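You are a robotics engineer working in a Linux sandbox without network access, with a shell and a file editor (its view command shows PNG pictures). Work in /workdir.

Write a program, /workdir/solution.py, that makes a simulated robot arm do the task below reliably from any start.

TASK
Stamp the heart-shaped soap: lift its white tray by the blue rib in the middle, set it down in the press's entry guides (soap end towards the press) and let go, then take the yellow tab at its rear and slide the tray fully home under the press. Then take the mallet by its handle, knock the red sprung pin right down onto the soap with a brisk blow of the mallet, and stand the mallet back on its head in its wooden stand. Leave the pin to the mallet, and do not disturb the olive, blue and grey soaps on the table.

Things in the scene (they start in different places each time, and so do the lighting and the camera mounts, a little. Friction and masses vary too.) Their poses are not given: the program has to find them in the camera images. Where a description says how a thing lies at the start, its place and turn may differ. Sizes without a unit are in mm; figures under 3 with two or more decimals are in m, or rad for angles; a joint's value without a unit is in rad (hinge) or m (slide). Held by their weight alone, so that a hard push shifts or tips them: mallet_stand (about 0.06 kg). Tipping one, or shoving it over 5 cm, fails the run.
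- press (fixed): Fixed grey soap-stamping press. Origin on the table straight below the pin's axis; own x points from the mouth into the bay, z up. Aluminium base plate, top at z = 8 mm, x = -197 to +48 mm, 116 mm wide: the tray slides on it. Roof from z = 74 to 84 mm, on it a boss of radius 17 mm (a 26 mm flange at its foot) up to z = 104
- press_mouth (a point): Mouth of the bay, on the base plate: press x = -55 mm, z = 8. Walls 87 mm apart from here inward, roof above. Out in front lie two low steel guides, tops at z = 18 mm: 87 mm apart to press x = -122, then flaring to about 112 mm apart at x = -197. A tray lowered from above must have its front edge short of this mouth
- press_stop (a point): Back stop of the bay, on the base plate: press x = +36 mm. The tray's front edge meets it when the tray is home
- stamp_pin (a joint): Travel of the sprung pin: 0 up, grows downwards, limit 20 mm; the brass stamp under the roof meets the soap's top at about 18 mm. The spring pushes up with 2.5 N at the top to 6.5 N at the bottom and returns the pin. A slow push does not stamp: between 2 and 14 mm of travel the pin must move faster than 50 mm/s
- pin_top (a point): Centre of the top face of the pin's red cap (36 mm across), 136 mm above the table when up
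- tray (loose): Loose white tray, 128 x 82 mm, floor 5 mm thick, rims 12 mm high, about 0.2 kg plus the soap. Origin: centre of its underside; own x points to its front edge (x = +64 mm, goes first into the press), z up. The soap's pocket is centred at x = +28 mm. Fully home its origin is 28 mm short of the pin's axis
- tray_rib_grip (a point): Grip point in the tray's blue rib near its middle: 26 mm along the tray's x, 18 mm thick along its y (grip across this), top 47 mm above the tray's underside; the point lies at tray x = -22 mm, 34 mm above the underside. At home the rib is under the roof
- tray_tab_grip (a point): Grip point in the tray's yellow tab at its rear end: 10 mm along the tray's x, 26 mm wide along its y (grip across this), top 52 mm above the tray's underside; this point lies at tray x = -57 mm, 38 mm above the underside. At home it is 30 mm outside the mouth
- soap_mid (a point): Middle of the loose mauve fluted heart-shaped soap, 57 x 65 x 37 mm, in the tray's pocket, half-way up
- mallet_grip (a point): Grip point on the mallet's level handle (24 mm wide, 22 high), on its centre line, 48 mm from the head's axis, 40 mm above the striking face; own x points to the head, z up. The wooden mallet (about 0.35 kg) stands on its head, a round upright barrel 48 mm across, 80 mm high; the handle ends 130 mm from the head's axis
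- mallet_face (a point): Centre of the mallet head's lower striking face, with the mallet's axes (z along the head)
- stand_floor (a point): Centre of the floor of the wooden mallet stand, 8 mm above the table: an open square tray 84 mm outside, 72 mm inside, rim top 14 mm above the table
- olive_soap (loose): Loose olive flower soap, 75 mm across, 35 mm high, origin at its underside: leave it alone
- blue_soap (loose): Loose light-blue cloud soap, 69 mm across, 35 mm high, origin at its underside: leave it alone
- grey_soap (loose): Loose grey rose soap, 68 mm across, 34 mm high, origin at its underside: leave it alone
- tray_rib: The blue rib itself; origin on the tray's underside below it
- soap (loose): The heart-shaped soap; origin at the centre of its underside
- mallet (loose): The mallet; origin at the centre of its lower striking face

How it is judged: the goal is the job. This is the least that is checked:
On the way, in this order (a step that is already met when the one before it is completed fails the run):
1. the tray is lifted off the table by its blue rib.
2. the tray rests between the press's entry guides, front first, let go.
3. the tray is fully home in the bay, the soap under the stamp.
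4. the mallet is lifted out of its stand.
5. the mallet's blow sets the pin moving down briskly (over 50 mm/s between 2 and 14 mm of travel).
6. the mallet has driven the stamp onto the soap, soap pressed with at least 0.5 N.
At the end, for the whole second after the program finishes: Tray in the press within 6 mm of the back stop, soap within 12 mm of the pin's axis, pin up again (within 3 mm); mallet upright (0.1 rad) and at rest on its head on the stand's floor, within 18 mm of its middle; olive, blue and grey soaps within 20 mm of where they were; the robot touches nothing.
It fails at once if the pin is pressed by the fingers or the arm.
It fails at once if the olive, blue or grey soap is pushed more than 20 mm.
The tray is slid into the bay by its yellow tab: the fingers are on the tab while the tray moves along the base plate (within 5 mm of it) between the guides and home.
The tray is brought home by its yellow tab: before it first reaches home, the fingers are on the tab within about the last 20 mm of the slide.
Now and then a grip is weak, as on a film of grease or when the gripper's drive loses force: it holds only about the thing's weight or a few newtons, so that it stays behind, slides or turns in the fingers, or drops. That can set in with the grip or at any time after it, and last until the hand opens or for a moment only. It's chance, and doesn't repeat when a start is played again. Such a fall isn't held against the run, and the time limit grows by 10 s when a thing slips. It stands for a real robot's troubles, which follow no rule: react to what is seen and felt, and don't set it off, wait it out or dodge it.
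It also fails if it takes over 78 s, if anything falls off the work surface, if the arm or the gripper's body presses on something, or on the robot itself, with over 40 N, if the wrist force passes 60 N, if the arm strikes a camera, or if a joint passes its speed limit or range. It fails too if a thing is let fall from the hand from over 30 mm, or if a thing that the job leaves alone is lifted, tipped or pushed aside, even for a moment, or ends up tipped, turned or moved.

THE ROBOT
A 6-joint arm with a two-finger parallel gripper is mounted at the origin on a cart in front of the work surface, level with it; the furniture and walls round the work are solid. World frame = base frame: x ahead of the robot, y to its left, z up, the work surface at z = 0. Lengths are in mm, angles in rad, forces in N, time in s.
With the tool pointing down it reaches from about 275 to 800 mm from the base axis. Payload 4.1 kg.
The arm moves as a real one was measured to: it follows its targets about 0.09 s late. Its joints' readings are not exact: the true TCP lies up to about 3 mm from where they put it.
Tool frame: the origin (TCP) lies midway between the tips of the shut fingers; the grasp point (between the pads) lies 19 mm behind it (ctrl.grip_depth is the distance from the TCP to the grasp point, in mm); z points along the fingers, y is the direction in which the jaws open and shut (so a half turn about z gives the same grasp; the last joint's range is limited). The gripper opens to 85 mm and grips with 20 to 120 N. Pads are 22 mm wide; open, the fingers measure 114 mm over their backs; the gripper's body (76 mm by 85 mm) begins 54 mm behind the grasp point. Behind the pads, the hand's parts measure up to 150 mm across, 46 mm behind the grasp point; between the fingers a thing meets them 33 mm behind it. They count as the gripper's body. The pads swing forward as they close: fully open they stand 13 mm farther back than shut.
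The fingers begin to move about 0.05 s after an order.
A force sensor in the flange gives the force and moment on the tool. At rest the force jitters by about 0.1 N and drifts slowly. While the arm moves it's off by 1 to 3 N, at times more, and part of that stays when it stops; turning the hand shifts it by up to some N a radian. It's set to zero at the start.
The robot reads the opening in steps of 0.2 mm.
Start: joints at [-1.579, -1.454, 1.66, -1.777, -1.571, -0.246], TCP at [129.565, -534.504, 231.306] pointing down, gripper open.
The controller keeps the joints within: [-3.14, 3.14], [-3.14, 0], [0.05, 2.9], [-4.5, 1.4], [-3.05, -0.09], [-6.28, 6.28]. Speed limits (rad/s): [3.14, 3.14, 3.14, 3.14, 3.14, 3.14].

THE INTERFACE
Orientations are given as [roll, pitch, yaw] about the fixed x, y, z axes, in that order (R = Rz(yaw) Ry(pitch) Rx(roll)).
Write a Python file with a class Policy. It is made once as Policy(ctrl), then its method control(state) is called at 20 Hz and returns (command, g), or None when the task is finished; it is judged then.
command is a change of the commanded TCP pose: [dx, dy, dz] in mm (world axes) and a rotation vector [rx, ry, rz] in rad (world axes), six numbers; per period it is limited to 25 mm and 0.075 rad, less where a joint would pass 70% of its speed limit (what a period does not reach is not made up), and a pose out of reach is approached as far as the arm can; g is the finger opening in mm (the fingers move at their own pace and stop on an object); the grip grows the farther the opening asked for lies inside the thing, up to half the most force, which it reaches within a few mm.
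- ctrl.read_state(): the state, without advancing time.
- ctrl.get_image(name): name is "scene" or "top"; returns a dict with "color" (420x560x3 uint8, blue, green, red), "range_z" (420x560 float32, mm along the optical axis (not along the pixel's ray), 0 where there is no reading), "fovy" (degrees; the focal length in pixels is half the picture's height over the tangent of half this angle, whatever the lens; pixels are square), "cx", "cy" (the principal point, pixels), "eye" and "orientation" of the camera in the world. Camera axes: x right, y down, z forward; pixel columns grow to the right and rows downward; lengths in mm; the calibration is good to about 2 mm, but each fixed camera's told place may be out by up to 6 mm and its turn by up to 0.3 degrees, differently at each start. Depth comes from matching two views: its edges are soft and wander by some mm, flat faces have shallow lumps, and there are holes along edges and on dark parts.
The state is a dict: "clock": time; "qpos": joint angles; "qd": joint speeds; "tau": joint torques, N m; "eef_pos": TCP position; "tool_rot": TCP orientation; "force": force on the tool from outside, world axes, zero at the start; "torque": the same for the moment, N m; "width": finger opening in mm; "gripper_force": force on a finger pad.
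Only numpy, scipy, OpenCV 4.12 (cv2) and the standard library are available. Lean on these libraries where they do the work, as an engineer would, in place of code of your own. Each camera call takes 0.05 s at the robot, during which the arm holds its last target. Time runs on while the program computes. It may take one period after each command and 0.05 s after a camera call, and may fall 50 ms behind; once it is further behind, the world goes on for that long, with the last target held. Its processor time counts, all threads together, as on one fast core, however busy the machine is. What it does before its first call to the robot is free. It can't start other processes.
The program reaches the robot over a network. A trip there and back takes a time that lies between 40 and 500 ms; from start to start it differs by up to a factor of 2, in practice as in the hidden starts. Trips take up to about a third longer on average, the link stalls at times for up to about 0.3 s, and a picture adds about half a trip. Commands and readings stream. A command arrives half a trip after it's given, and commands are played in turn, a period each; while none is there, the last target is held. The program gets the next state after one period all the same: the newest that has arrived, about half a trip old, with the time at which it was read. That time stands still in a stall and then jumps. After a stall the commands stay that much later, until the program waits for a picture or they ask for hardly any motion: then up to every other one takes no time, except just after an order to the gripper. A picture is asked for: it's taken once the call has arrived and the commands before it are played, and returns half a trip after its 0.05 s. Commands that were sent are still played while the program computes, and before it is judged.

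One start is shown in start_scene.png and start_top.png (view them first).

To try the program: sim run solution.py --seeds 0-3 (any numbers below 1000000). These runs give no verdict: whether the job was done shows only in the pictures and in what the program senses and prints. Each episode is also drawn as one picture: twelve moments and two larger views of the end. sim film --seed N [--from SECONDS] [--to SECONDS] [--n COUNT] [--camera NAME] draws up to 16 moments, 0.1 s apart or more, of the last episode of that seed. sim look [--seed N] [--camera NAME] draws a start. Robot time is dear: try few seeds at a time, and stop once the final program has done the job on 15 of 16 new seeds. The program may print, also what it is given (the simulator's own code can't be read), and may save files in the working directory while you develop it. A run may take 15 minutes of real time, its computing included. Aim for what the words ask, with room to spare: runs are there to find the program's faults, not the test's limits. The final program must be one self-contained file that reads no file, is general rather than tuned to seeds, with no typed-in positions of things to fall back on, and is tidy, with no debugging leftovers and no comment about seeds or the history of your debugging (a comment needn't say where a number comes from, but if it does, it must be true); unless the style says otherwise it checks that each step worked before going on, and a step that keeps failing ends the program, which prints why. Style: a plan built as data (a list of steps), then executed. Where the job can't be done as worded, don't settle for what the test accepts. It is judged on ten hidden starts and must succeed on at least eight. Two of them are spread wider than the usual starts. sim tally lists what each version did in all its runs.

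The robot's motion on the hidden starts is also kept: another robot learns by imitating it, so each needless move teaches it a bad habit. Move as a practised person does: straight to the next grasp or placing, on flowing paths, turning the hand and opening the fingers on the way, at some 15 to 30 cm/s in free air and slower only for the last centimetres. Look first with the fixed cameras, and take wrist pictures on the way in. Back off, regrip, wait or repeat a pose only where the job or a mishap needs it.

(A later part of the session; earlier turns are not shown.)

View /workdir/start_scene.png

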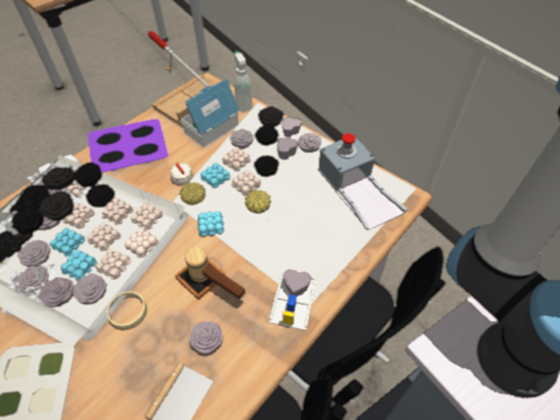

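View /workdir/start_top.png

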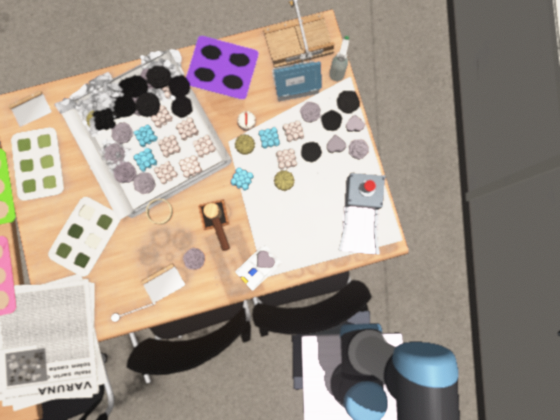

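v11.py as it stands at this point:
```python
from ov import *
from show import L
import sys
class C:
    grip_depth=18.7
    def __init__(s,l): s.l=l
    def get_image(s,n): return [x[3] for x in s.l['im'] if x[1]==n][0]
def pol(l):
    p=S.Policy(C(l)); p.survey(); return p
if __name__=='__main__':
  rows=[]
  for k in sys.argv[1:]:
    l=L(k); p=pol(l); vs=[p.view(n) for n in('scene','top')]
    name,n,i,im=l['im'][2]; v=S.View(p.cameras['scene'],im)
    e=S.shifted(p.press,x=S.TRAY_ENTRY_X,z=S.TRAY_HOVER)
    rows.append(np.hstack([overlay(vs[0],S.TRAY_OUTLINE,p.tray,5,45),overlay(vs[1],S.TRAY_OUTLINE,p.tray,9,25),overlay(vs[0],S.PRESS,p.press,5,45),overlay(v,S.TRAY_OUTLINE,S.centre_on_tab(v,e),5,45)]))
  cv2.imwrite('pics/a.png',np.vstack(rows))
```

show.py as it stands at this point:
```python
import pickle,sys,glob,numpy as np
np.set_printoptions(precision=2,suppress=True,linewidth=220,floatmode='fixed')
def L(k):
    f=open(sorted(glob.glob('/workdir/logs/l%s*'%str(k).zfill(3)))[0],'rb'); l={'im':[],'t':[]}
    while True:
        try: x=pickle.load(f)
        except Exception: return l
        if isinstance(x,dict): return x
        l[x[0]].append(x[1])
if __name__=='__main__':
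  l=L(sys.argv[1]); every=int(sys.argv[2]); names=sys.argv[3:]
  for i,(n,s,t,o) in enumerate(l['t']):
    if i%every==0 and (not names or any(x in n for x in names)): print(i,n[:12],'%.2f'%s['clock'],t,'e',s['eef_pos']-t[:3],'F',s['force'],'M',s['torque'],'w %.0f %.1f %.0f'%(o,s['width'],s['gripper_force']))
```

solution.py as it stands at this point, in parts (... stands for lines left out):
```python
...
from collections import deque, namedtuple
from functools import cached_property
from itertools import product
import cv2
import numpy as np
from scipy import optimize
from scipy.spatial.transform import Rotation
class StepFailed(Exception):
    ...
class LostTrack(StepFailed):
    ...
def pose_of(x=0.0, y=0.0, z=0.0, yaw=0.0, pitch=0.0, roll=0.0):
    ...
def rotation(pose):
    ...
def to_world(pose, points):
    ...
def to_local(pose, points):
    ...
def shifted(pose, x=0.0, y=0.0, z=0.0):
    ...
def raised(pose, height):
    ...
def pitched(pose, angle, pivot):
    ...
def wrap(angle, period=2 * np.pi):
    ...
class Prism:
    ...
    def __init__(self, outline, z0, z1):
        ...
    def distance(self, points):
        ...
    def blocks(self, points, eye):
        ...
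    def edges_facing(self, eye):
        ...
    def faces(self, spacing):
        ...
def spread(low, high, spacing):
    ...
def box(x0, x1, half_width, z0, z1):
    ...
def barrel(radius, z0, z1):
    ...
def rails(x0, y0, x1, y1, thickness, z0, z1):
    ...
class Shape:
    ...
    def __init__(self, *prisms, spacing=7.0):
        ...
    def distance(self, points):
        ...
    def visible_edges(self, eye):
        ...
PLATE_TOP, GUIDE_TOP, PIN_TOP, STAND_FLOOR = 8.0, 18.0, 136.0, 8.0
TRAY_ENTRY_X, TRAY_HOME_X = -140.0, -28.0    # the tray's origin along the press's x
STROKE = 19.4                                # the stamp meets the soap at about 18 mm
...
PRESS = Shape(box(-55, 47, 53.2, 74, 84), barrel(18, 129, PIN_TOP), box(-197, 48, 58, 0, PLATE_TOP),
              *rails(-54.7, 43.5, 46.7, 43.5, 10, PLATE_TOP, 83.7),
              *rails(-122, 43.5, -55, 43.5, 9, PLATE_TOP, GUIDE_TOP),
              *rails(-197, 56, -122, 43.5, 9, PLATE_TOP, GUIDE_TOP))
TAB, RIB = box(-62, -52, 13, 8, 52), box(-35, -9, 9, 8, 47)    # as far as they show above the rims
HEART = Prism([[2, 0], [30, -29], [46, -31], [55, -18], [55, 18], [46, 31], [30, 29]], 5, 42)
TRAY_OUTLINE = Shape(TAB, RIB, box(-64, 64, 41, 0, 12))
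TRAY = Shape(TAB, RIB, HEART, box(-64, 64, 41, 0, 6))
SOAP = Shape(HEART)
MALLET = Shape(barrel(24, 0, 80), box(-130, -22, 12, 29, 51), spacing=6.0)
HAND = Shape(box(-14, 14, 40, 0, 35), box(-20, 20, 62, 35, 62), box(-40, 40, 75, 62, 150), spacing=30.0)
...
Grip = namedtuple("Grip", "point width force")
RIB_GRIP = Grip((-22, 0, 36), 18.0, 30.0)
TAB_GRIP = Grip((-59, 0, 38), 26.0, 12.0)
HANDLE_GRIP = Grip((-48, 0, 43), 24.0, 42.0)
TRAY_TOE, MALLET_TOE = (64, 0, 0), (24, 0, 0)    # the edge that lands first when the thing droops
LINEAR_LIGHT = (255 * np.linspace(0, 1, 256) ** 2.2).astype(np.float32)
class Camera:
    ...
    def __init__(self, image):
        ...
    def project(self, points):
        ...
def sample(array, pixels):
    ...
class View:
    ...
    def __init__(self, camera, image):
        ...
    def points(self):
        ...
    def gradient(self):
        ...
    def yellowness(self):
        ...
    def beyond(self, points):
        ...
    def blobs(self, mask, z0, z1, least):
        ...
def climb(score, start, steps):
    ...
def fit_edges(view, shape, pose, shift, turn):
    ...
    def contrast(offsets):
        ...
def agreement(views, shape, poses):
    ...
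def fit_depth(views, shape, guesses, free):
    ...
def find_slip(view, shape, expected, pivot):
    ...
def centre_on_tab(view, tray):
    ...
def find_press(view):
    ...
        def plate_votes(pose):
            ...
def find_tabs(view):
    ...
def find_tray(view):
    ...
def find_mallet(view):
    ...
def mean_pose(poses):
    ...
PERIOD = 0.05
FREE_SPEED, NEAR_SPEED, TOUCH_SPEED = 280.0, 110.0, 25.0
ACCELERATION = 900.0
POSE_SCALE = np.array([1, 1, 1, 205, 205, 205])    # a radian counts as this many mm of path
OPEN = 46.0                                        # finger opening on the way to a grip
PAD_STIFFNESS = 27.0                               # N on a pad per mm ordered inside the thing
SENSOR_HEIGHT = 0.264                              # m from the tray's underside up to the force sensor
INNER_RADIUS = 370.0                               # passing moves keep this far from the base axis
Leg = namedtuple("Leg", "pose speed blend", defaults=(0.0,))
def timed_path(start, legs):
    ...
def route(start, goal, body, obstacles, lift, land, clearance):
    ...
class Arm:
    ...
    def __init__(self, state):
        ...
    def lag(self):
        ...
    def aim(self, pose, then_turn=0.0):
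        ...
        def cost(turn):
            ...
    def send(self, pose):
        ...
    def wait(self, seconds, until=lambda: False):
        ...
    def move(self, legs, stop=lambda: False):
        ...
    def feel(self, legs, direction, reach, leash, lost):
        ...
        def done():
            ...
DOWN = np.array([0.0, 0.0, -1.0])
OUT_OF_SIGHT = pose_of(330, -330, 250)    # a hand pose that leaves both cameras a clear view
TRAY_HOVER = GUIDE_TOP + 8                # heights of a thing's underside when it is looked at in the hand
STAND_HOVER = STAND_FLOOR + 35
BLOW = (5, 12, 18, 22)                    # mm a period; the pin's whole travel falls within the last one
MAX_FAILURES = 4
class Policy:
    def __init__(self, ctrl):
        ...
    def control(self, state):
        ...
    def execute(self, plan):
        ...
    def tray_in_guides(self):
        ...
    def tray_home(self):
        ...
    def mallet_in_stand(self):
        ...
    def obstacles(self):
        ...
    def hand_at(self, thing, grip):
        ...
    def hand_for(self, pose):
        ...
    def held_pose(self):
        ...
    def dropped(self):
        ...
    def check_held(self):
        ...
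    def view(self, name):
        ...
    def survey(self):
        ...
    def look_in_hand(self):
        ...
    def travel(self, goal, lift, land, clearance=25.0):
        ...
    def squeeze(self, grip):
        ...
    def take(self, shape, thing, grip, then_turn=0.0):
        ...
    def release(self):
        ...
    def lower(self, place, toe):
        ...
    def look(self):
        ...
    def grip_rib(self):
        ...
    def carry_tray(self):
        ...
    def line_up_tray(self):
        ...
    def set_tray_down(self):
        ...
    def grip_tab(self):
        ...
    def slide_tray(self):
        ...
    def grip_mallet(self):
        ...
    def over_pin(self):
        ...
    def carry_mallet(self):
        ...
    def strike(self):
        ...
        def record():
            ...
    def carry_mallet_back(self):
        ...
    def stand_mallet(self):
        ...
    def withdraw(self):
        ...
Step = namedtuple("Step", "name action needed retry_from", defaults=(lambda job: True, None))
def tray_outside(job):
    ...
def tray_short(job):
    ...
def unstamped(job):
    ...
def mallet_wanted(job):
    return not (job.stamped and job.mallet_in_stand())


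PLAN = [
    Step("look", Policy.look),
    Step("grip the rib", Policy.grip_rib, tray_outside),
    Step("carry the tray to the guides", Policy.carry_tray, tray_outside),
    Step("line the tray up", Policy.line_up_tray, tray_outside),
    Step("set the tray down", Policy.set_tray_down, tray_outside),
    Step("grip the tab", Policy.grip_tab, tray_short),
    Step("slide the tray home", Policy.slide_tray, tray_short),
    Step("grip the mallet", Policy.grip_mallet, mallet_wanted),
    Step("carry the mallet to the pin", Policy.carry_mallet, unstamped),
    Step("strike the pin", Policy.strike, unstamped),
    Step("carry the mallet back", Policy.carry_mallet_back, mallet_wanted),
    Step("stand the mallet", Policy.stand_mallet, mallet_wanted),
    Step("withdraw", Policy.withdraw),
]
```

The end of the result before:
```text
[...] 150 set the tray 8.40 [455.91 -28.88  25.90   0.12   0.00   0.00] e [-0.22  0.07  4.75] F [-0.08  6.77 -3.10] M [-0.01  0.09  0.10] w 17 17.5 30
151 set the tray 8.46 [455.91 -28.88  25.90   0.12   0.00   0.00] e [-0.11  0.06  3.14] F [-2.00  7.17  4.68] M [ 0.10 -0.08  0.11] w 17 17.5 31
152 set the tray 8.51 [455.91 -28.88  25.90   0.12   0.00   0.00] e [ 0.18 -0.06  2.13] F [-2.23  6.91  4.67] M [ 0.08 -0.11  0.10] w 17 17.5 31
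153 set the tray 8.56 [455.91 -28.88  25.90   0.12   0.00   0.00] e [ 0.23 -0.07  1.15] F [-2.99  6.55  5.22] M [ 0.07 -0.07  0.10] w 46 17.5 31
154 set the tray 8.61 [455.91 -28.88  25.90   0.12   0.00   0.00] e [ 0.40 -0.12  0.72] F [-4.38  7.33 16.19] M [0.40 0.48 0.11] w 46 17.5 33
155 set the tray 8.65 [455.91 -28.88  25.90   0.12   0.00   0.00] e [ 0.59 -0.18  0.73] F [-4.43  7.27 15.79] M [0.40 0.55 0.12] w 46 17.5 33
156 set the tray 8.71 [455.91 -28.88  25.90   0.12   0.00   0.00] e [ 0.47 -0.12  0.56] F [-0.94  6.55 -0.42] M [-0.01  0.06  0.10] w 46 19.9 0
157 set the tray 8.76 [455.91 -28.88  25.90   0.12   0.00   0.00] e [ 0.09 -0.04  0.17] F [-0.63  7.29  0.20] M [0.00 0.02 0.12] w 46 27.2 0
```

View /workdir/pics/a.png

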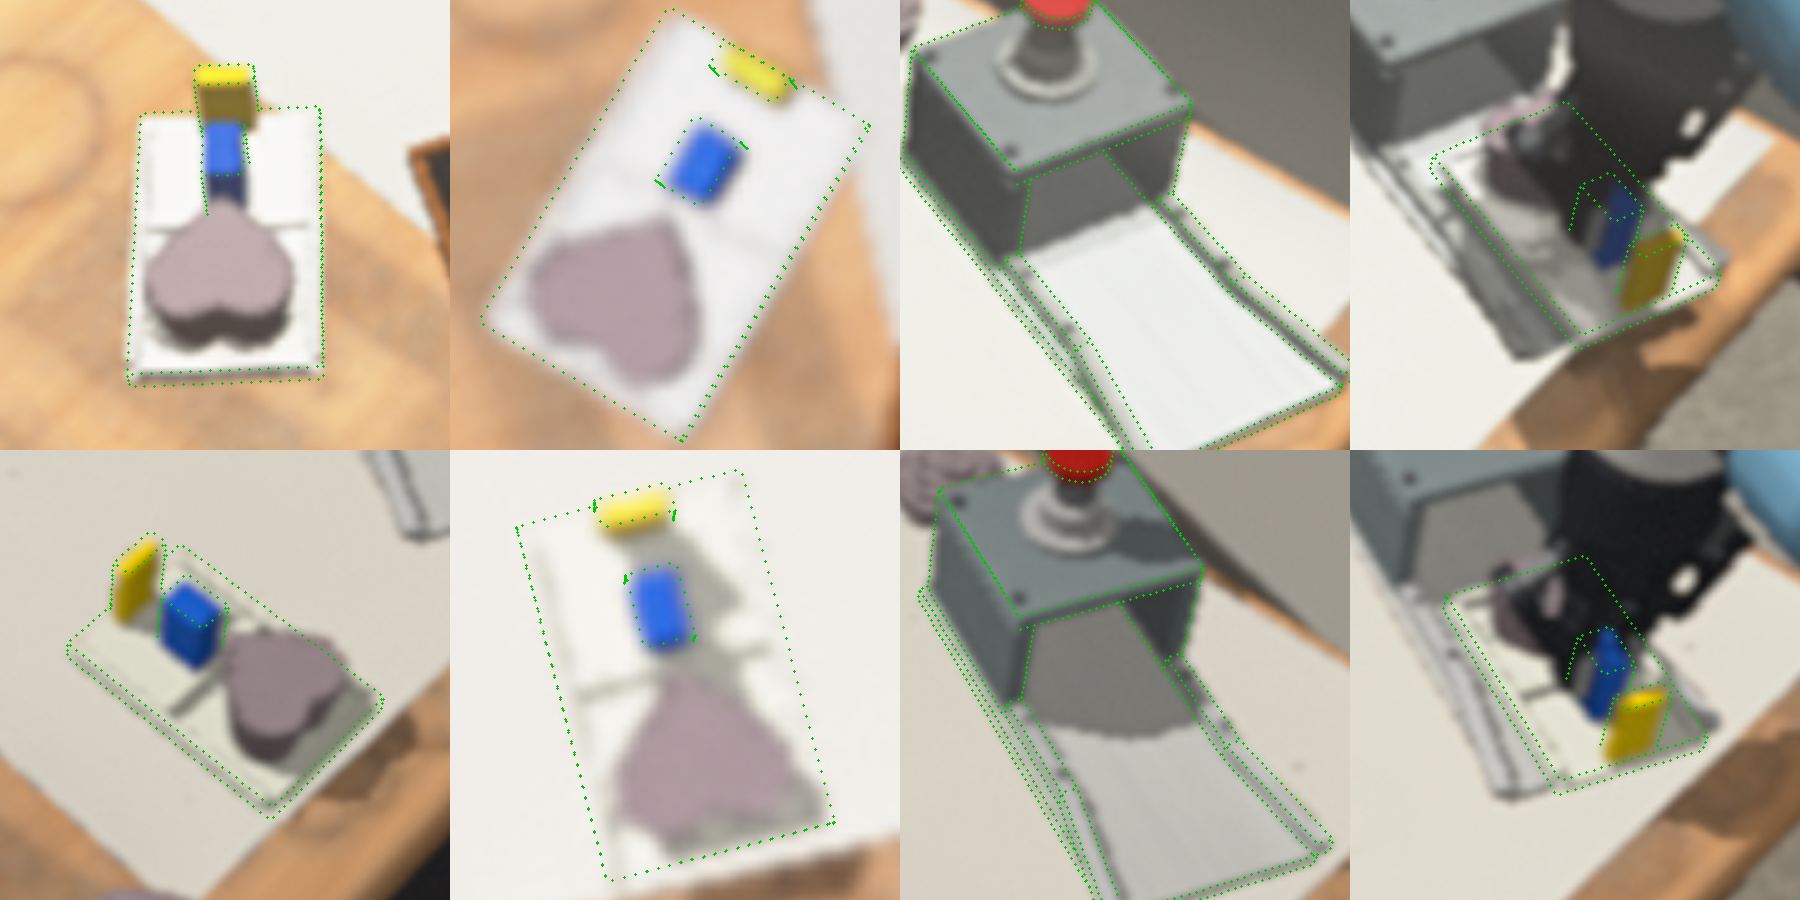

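```bash
cd /workdir; cat > v12.py <<'E'
from v11 import *
np.set_printoptions(precision=2,suppress=True,linewidth=220)
true=[(np.nan,-2.13),(-170.8,.94),(-164.5,-.55),(-170,-.17),(-165.1,.37),(-164.8,1.47)]
ims=[]
for k in list(range(6))+[12,15,17]:
    l=L(k); p=pol(l); name,n,i,im=l['im'][3 if k<6 else 2]; v=S.View(p.cameras['scene'],im)
    h=l['t'][i-1][2]
    e=S.shifted(S.pose_of(h[0],h[1],h[2]-17.3,p.press[3]),x=22)
    s=S.centre_on_tab(v,e); loc=S.to_local(p.press,s[:3])
    f=S.fit_edges(v,S.TRAY_OUTLINE,s,2,0.0)
    d=S.fit_depth([v],S.TRAY,[s],(0,1,2,3))[0]
    print(k,loc[:2]-(true[k] if k<6 else 0),'edges',S.to_local(s,f[:3])[:2],(f-s)[3].round(3),'depth',S.to_local(s,d[:3]),(d-s)[3].round(3))
    if k in(12,2):
      ims.append(np.hstack([overlay(v,S.TRAY_OUTLINE,s,10,40,x) for x in(0,1)]))
cv2.imwrite('pics/a.png',np.vstack(ims))
E
python3 v12.py; python3 show.py 12 1 "set the" | tail -22 | cut -c1-175; sim film --seed 6 --from 5 --to 6.2 --n 8
```

View /workdir/pics/a.png

```text
0 [  nan -0.26] edges [-2.70  2.40] 0.007 depth [-0.70 -0.69 -1.17] -0.013
1 [-1.08  0.07] edges [-0.10  0.51] 0.007 depth [-0.97 -2.22 -1.46] 0.021
2 [-0.95  0.15] edges [-3.88  1.64] 0.035 depth [ 0.43 -2.08  0.44] 0.01
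3 [-0.33  0.17] edges [-1.50  1.43] 0.011 depth [ 2.41 -1.77  0.25] 0.01
4 [ 0.64 -0.12] edges [-3.30  0.95] 0.012 depth [ 0.67 -1.82 -0.30] 0.02
5 [ 0.70 -1.05] edges [-5.31  2.12] 0.001 depth [-2.32 -3.55  0.31] 0.004
12 [-148.77    1.46] edges [-4.30  2.50] -0.038 depth [ 0.61 -5.41 -0.90] -0.034
15 [-138.83    0.17] edges [-2.60  3.35] 0.015 depth [-1.42 -2.26 -2.68] 0.024
17 [-151.28    0.83] edges [-0.61  1.43] 0.02 depth [ 2.83 -2.83 -1.37] 0.003
168 set the tray 9.11 [441.35 -29.03  43.30  -0.11   0.00   0.00] e [-0.68 -2.33 -8.28] F [-1.62 -2.33 -3.95] M [-0.03  0.08  0.01] w 17 17.5 31
169 set the tray 9.16 [441.35 -29.03  43.30  -0.11   0.00   0.00] e [-0.46 -2.27 -4.40] F [-0.99 -3.04 -2.14] M [-0.14  0.10  0.01] w 17 17.5 31
170 set the tray 9.21 [441.35 -29.03  43.30  -0.11   0.00   0.00] e [-0.20 -1.59 -1.66] F [-1.45 -2.95 -2.15] M [-0.08  0.08  0.03] w 17 17.5 31
171 set the tray 9.26 [441.35 -29.03  43.30  -0.11   0.00   0.00] e [-0.06 -0.66 -0.47] F [-1.65 -2.88 -2.97] M [0.00 0.08 0.01] w 17 17.5 31
172 set the tray 9.31 [441.35 -29.03  42.29  -0.11   0.00   0.00] e [-0.08 -0.15  0.85] F [-1.89 -3.12 -3.05] M [-0.03  0.09  0.02] w 17 17.5 31
173 set the tray 9.50 [441.35 -29.03  39.52  -0.11   0.00   0.00] e [-0.17  0.08  3.62] F [-2.14 -3.42 -3.11] M [-0.05  0.12  0.01] w 17 17.5 31
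174 set the tray 9.55 [441.35 -29.03  36.89  -0.11   0.00   0.00] e [-0.17  0.06  6.18] F [-1.86 -2.99 -2.50] M [-0.05  0.10  0.03] w 17 17.5 31
175 set the tray 9.60 [441.35 -29.03  34.57  -0.11   0.00   0.00] e [-0.08  0.04  7.87] F [-1.83 -2.31 -1.52] M [-0.03  0.09  0.02] w 17 17.5 31
176 set the tray 9.65 [441.35 -29.03  32.26  -0.11   0.00   0.00] e [-0.04  0.04  8.39] F [-1.94 -3.09 -1.65] M [-0.06  0.10  0.01] w 17 17.5 31
177 set the tray 9.70 [441.35 -29.03  30.14  -0.11   0.00   0.00] e [-0.10  0.06  8.10] F [-1.51 -3.32 -2.02] M [-0.07  0.12  0.03] w 17 17.5 31
178 set the tray 9.75 [441.35 -29.03  28.93  -0.11   0.00   0.00] e [-0.19  0.09  6.85] F [-1.81 -2.90 -2.41] M [-0.06  0.10  0.02] w 17 17.5 31
179 set the tray 9.80 [441.35 -29.03  27.77  -0.11   0.00   0.00] e [-0.15  0.07  5.69] F [-1.62 -3.13 -2.59] M [-0.05  0.09  0.02] w 17 17.5 31
180 set the tray 9.85 [441.35 -29.03  26.62  -0.11   0.00   0.00] e [-0.16  0.07  4.69] F [-0.96 -3.24 -2.58] M [-0.07  0.11  0.01] w 17 17.5 31
181 set the tray 9.90 [441.35 -29.03  25.90  -0.11   0.00   0.00] e [-0.22  0.09  3.71] F [-1.13 -3.09 -2.63] M [-0.07  0.11  0.04] w 17 17.5 31
182 set the tray 9.95 [441.35 -29.03  25.90  -0.11   0.00   0.00] e [-0.20  0.09  2.42] F [-1.12 -2.89 -1.88] M [-0.04  0.10  0.01] w 17 17.5 31
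183 set the tray 10.00 [441.35 -29.03  25.90  -0.11   0.00   0.00] e [-0.23  0.10  1.22] F [-1.28 -2.34 -2.36] M [-0.03  0.09  0.01] w 17 17.5 31
184 set the tray 10.05 [441.35 -29.03  25.58  -0.11   0.00   0.00] e [-0.18  0.08  0.69] F [-0.19 -2.75  3.69] M [0.12 0.23 0.02] w 17 17.5 32
185 set the tray 10.10 [441.35 -29.03  25.58  -0.11   0.00   0.00] e [0.00 0.00 0.50] F [-1.98 -2.67  5.56] M [0.14 0.55 0.06] w 46 17.5 32
186 set the tray 10.15 [441.35 -29.03  25.58  -0.11   0.00   0.00] e [ 0.05 -0.04  0.45] F [-3.10 -2.82  7.14] M [0.24 0.88 0.07] w 46 17.5 32
187 set the tray 10.20 [441.35 -29.03  25.58  -0.11   0.00   0.00] e [ 0.11 -0.08  0.33] F [-2.12 -3.29  6.07] M [0.06 0.56 0.07] w 46 17.5 32
188 set the tray 10.25 [441.35 -29.03  25.58  -0.11   0.00   0.00] e [ 0.05 -0.03  0.14] F [-1.47 -2.26  0.06] M [-0.05  0.04  0.01] w 46 22.3 0
189 set the tray 10.30 [441.35 -29.03  25.58  -0.11   0.00   0.00] e [ 0.01 -0.00  0.03] F [-1.27 -2.55  0.37] M [-0.05  0.05  0.02] w 46 29.6 0
picture: /workdir/pics/part_1_6.png
```

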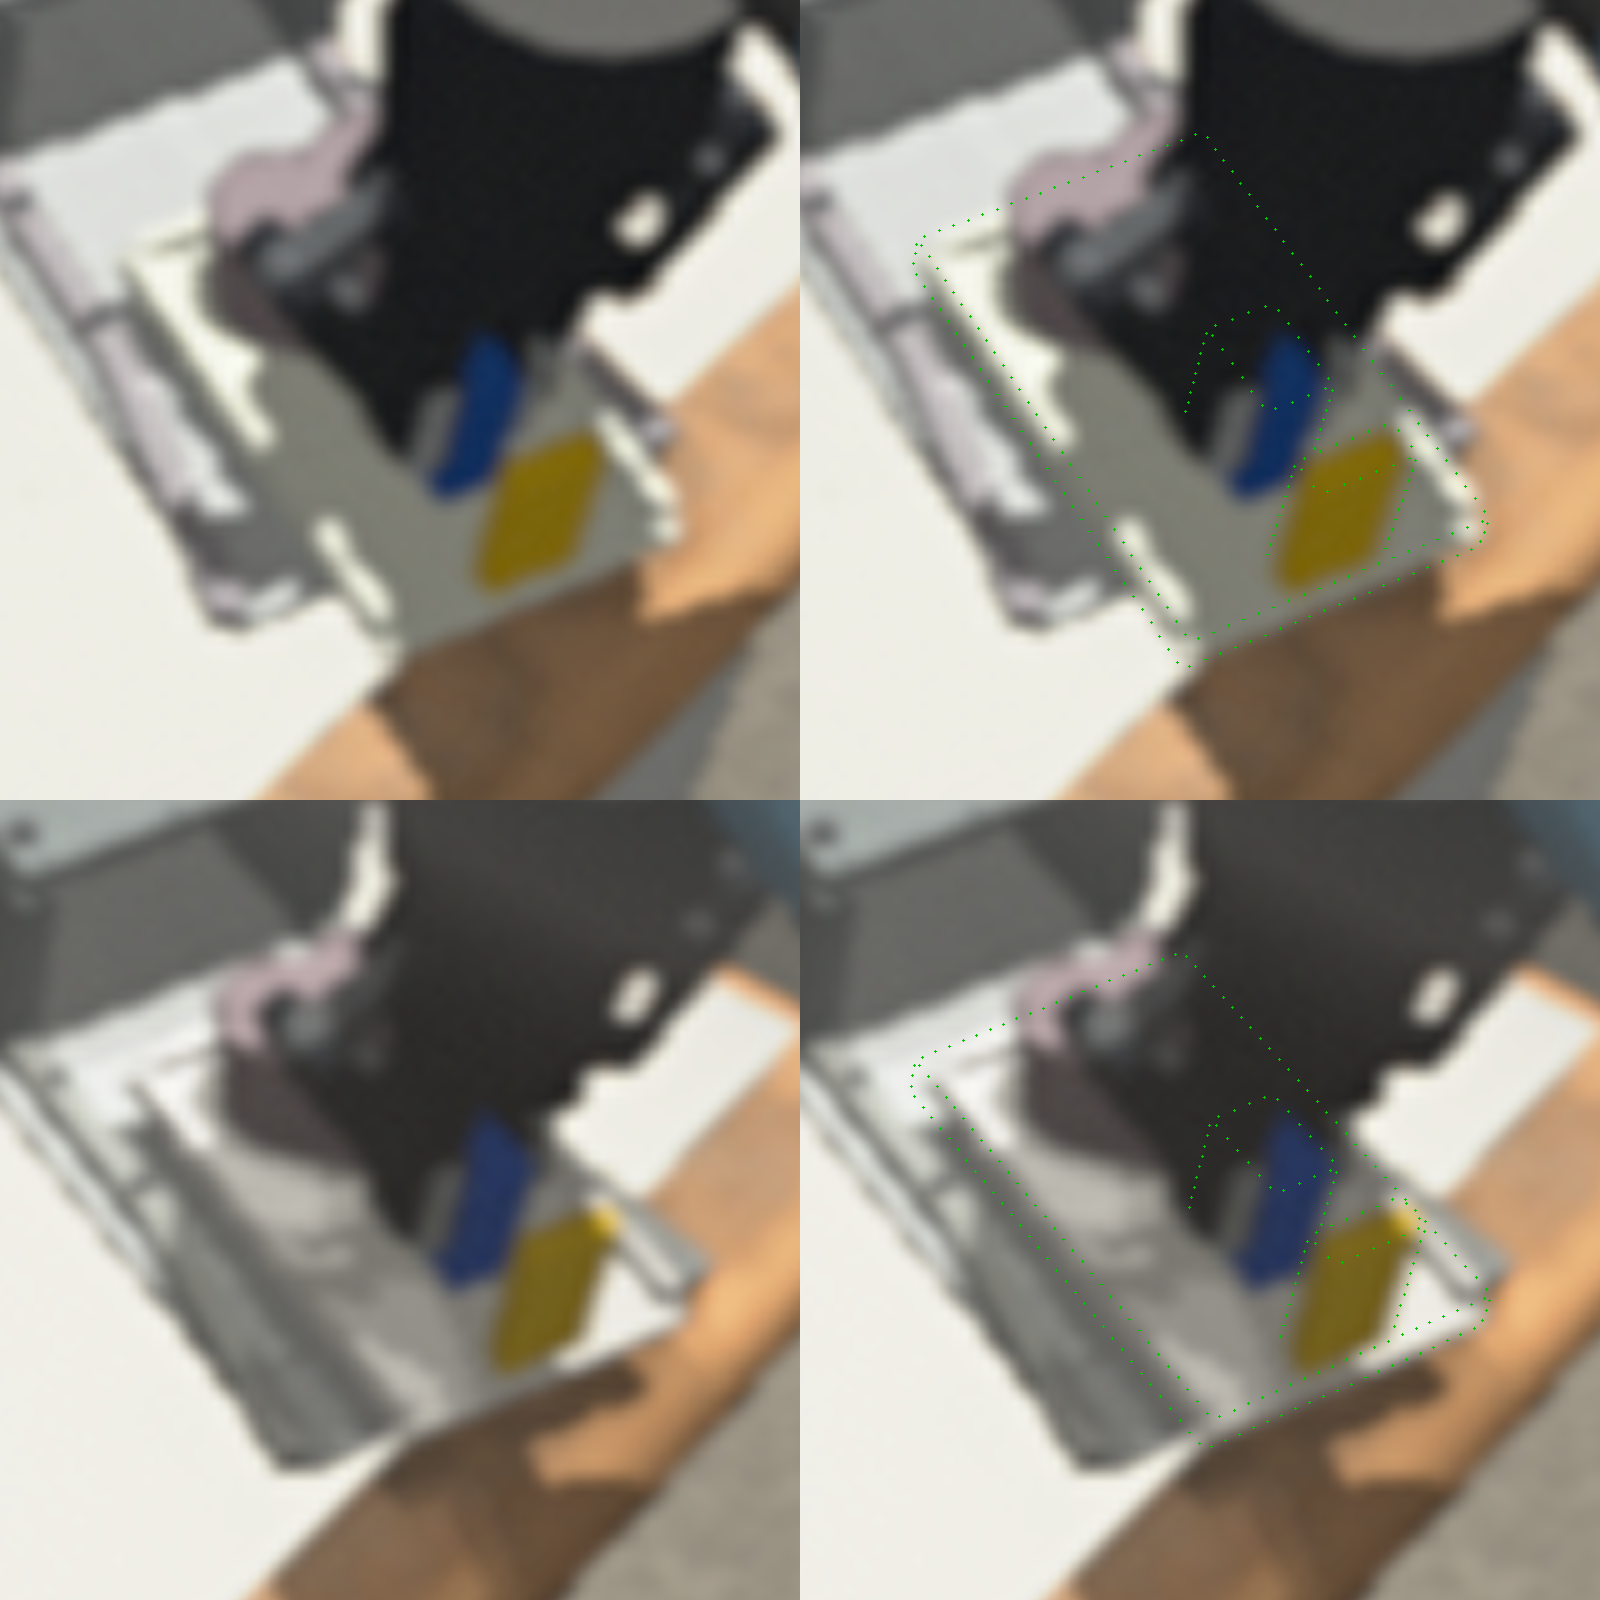

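```bash
cd /workdir; cat > v13.py <<'E'
from v11 import *
np.set_printoptions(precision=3,suppress=True,linewidth=220)
for k in(12,14,15,16,17,2,3):
    l=L(k); name,n,i,im=l['im'][3 if k<6 else 2]; _,s,t,o=l['t'][i+3]
    print(k,s['tool_rot'],S.wrap(s['tool_rot'][2]-t[3],np.pi),s['width'],s['gripper_force'],s['qpos'][5])
l=L(12); p=pol(l); r=[]
for name,n,i,im in l['im'][2:4]:
    v=S.View(p.cameras['scene'],im); h=l['t'][i-1][2]
    s=S.centre_on_tab(v,S.shifted(S.pose_of(h[0],h[1],h[2]-17.3,p.press[3]),x=22)); print(S.to_local(p.press,s[:3]),S.to_local(p.press,h[:3]), S.fit_depth([v],S.TRAY,[s],range(6))[0]-s)
    r.append(overlay(v,S.TRAY_OUTLINE,s,10,40))
cv2.imwrite('pics/a.png',np.hstack(r))
E
python3 v13.py;  python3 show.py 12 1 "grip the rib" "carry the tray" | sed -n '78,100p' | cut -c1-175;
```

View /workdir/pics/a.png

View /workdir/pics/part_1_6.png

```text
12 [ 3.141 -0.001  3.032] 0.00011122357020898477 17.51 31.17904543876648 2.870016
14 [ 3.141 -0.000 -3.029] 6.185657818580381e-05 17.51 31.036954522132874 2.780532
15 [ 3.141 -0.000 -3.026] 9.753404377210728e-05 17.51 30.341302156448364 2.666256
16 [-3.141  0.000  0.056] 3.488466575984894e-05 17.51 30.805599689483643 -0.405132
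17 [-3.142  0.001 -0.188] 2.4416226445556077e-05 17.51 30.400221347808838 -0.100068
2 [-3.142  0.001 -0.111] 1.6925832057257395e-05 17.17 61.572500467300415 -0.056736
3 [ 3.141 -0.001  3.035] 3.2714614528472907e-07 17.17 59.28385555744171 -3.336072
[-148.766    1.455   26.000] [-162.000   -0.000   43.300] [-0.039 -5.244 -1.176 -0.030  0.005  0.011]
[-140.153    2.448   26.000] [-153.234    1.045   43.300] [ 0.388 -4.054 -1.119 -0.002 -0.023  0.040]
77 grip the rib 4.33 [461.59 356.66  39.89   2.60   0.00   0.00] e [ -1.73 -10.14  34.73] F [-1.02  2.59  0.14] M [0.24 0.02 0.01] w 46 46.1 0
78 grip the rib 4.38 [461.59 356.66  32.54   2.60   0.00   0.00] e [-0.63 -4.31 34.22] F [-0.46  2.40  0.56] M [ 0.23 -0.01  0.02] w 46 46.1 0
79 grip the rib 4.43 [461.59 356.66  26.95   2.60   0.00   0.00] e [-0.13 -1.26 30.23] F [0.29 2.07 0.75] M [ 0.17 -0.02  0.01] w 46 46.1 0
80 grip the rib 4.48 [461.59 356.66  21.73   2.60   0.00   0.00] e [-0.04 -0.22 25.47] F [-0.68  1.06 -1.37] M [0.10 0.01 0.02] w 46 46.1 0
81 grip the rib 4.53 [461.59 356.66  18.42   2.60   0.00   0.00] e [-0.16 -0.05 19.98] F [-1.86  1.47 -0.48] M [0.06 0.02 0.02] w 46 46.1 0
82 grip the rib 4.58 [461.59 356.66  17.30   2.60   0.00   0.00] e [-0.22 -0.03 14.05] F [-1.90  1.39 -0.85] M [0.04 0.05 0.01] w 46 46.1 0
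83 grip the rib 4.63 [461.59 356.66  17.30   2.60   0.00   0.00] e [-0.16 -0.03  8.33] F [-1.51  1.74 -0.46] M [0.06 0.01 0.03] w 17 46.1 0
84 grip the rib 4.68 [461.59 356.66  17.30   2.60   0.00   0.00] e [-0.21 -0.08  3.86] F [-0.49  1.42 -1.12] M [0.06 0.03 0.00] w 17 46.1 0
85 grip the rib 4.73 [461.59 356.66  17.30   2.60   0.00   0.00] e [-0.18 -0.08  1.27] F [-1.25  1.00  0.05] M [0.02 0.02 0.01] w 17 46.1 0
86 grip the rib 4.78 [461.59 356.66  17.30   2.60   0.00   0.00] e [-0.22 -0.09  0.13] F [-1.43  0.42  0.06] M [0.03 0.02 0.00] w 17 41.3 0
87 grip the rib 4.83 [461.59 356.66  17.30   2.60   0.00   0.00] e [-0.12 -0.05 -0.10] F [-1.42  0.83  0.91] M [0.03 0.01 0.02] w 17 34.0 0
88 grip the rib 4.88 [461.59 356.66  17.30   2.60   0.00   0.00] e [-0.06 -0.02 -0.08] F [-1.23  0.83  1.13] M [0.02 0.02 0.00] w 17 26.5 0
89 grip the rib 4.93 [461.59 356.66  17.30   2.60   0.00   0.00] e [0.08 0.08 0.04] F [-0.85  1.39  1.62] M [ 0.31 -0.12 -0.01] w 17 19.0 0
90 carry the tr 4.98 [461.59 356.66  18.42   2.60   0.00   0.00] e [ 0.13  0.10 -0.97] F [-1.25  0.59  2.33] M [ 0.19 -0.03  0.03] w 17 17.5 31
91 carry the tr 5.03 [461.59 356.66  21.73   2.60   0.00   0.00] e [ 0.12  0.10 -4.28] F [-1.14  0.51  2.21] M [ 0.18 -0.06  0.04] w 17 17.5 31
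92 carry the tr 5.08 [461.58 356.49  27.26   2.60   0.00   0.00] e [ 0.13  0.25 -9.79] F [-0.85  1.09  1.06] M [ 0.26 -0.11 -0.00] w 17 17.5 31
93 carry the tr 5.13 [461.53 355.77  34.89   2.59   0.00   0.00] e [ -0.04   0.85 -17.07] F [-1.44  0.51 -2.91] M [-0.03 -0.04  0.02] w 17 17.5 31
94 carry the tr 5.18 [461.39 353.92  44.29   2.58   0.00   0.00] e [ -0.10   2.57 -24.75] F [-1.13  0.63 -4.38] M [-0.01 -0.03  0.01] w 17 17.5 31
95 carry the tr 5.23 [461.11 350.25  54.42   2.55   0.00   0.00] e [  0.12   6.04 -31.06] F [-1.50  0.74 -4.47] M [ 0.03 -0.03  0.00] w 17 17.5 31
96 carry the tr 5.28 [460.69 344.71  63.38   2.52   0.00   0.00] e [  0.47  11.20 -34.02] F [-2.01  1.02 -4.35] M [ 0.07 -0.02  0.01] w 17 17.5 31
97 carry the tr 5.33 [460.18 337.92  70.49   2.47   0.00   0.00] e [  0.91  16.86 -33.17] F [-1.66  1.37 -3.92] M [ 0.13 -0.03  0.02] w 17 17.5 31
98 carry the tr 5.38 [459.66 330.99  77.21   2.42   0.00   0.00] e [  1.36  21.34 -30.54] F [-0.60  1.90 -3.42] M [ 0.17 -0.03  0.02] w 17 17.5 31
99 carry the tr 5.43 [459.14 324.07  83.93   2.37   0.00   0.00] e [  1.71  24.18 -27.76] F [-0.82  2.24 -1.94] M [ 0.17 -0.04  0.01] w 17 17.5 31
```

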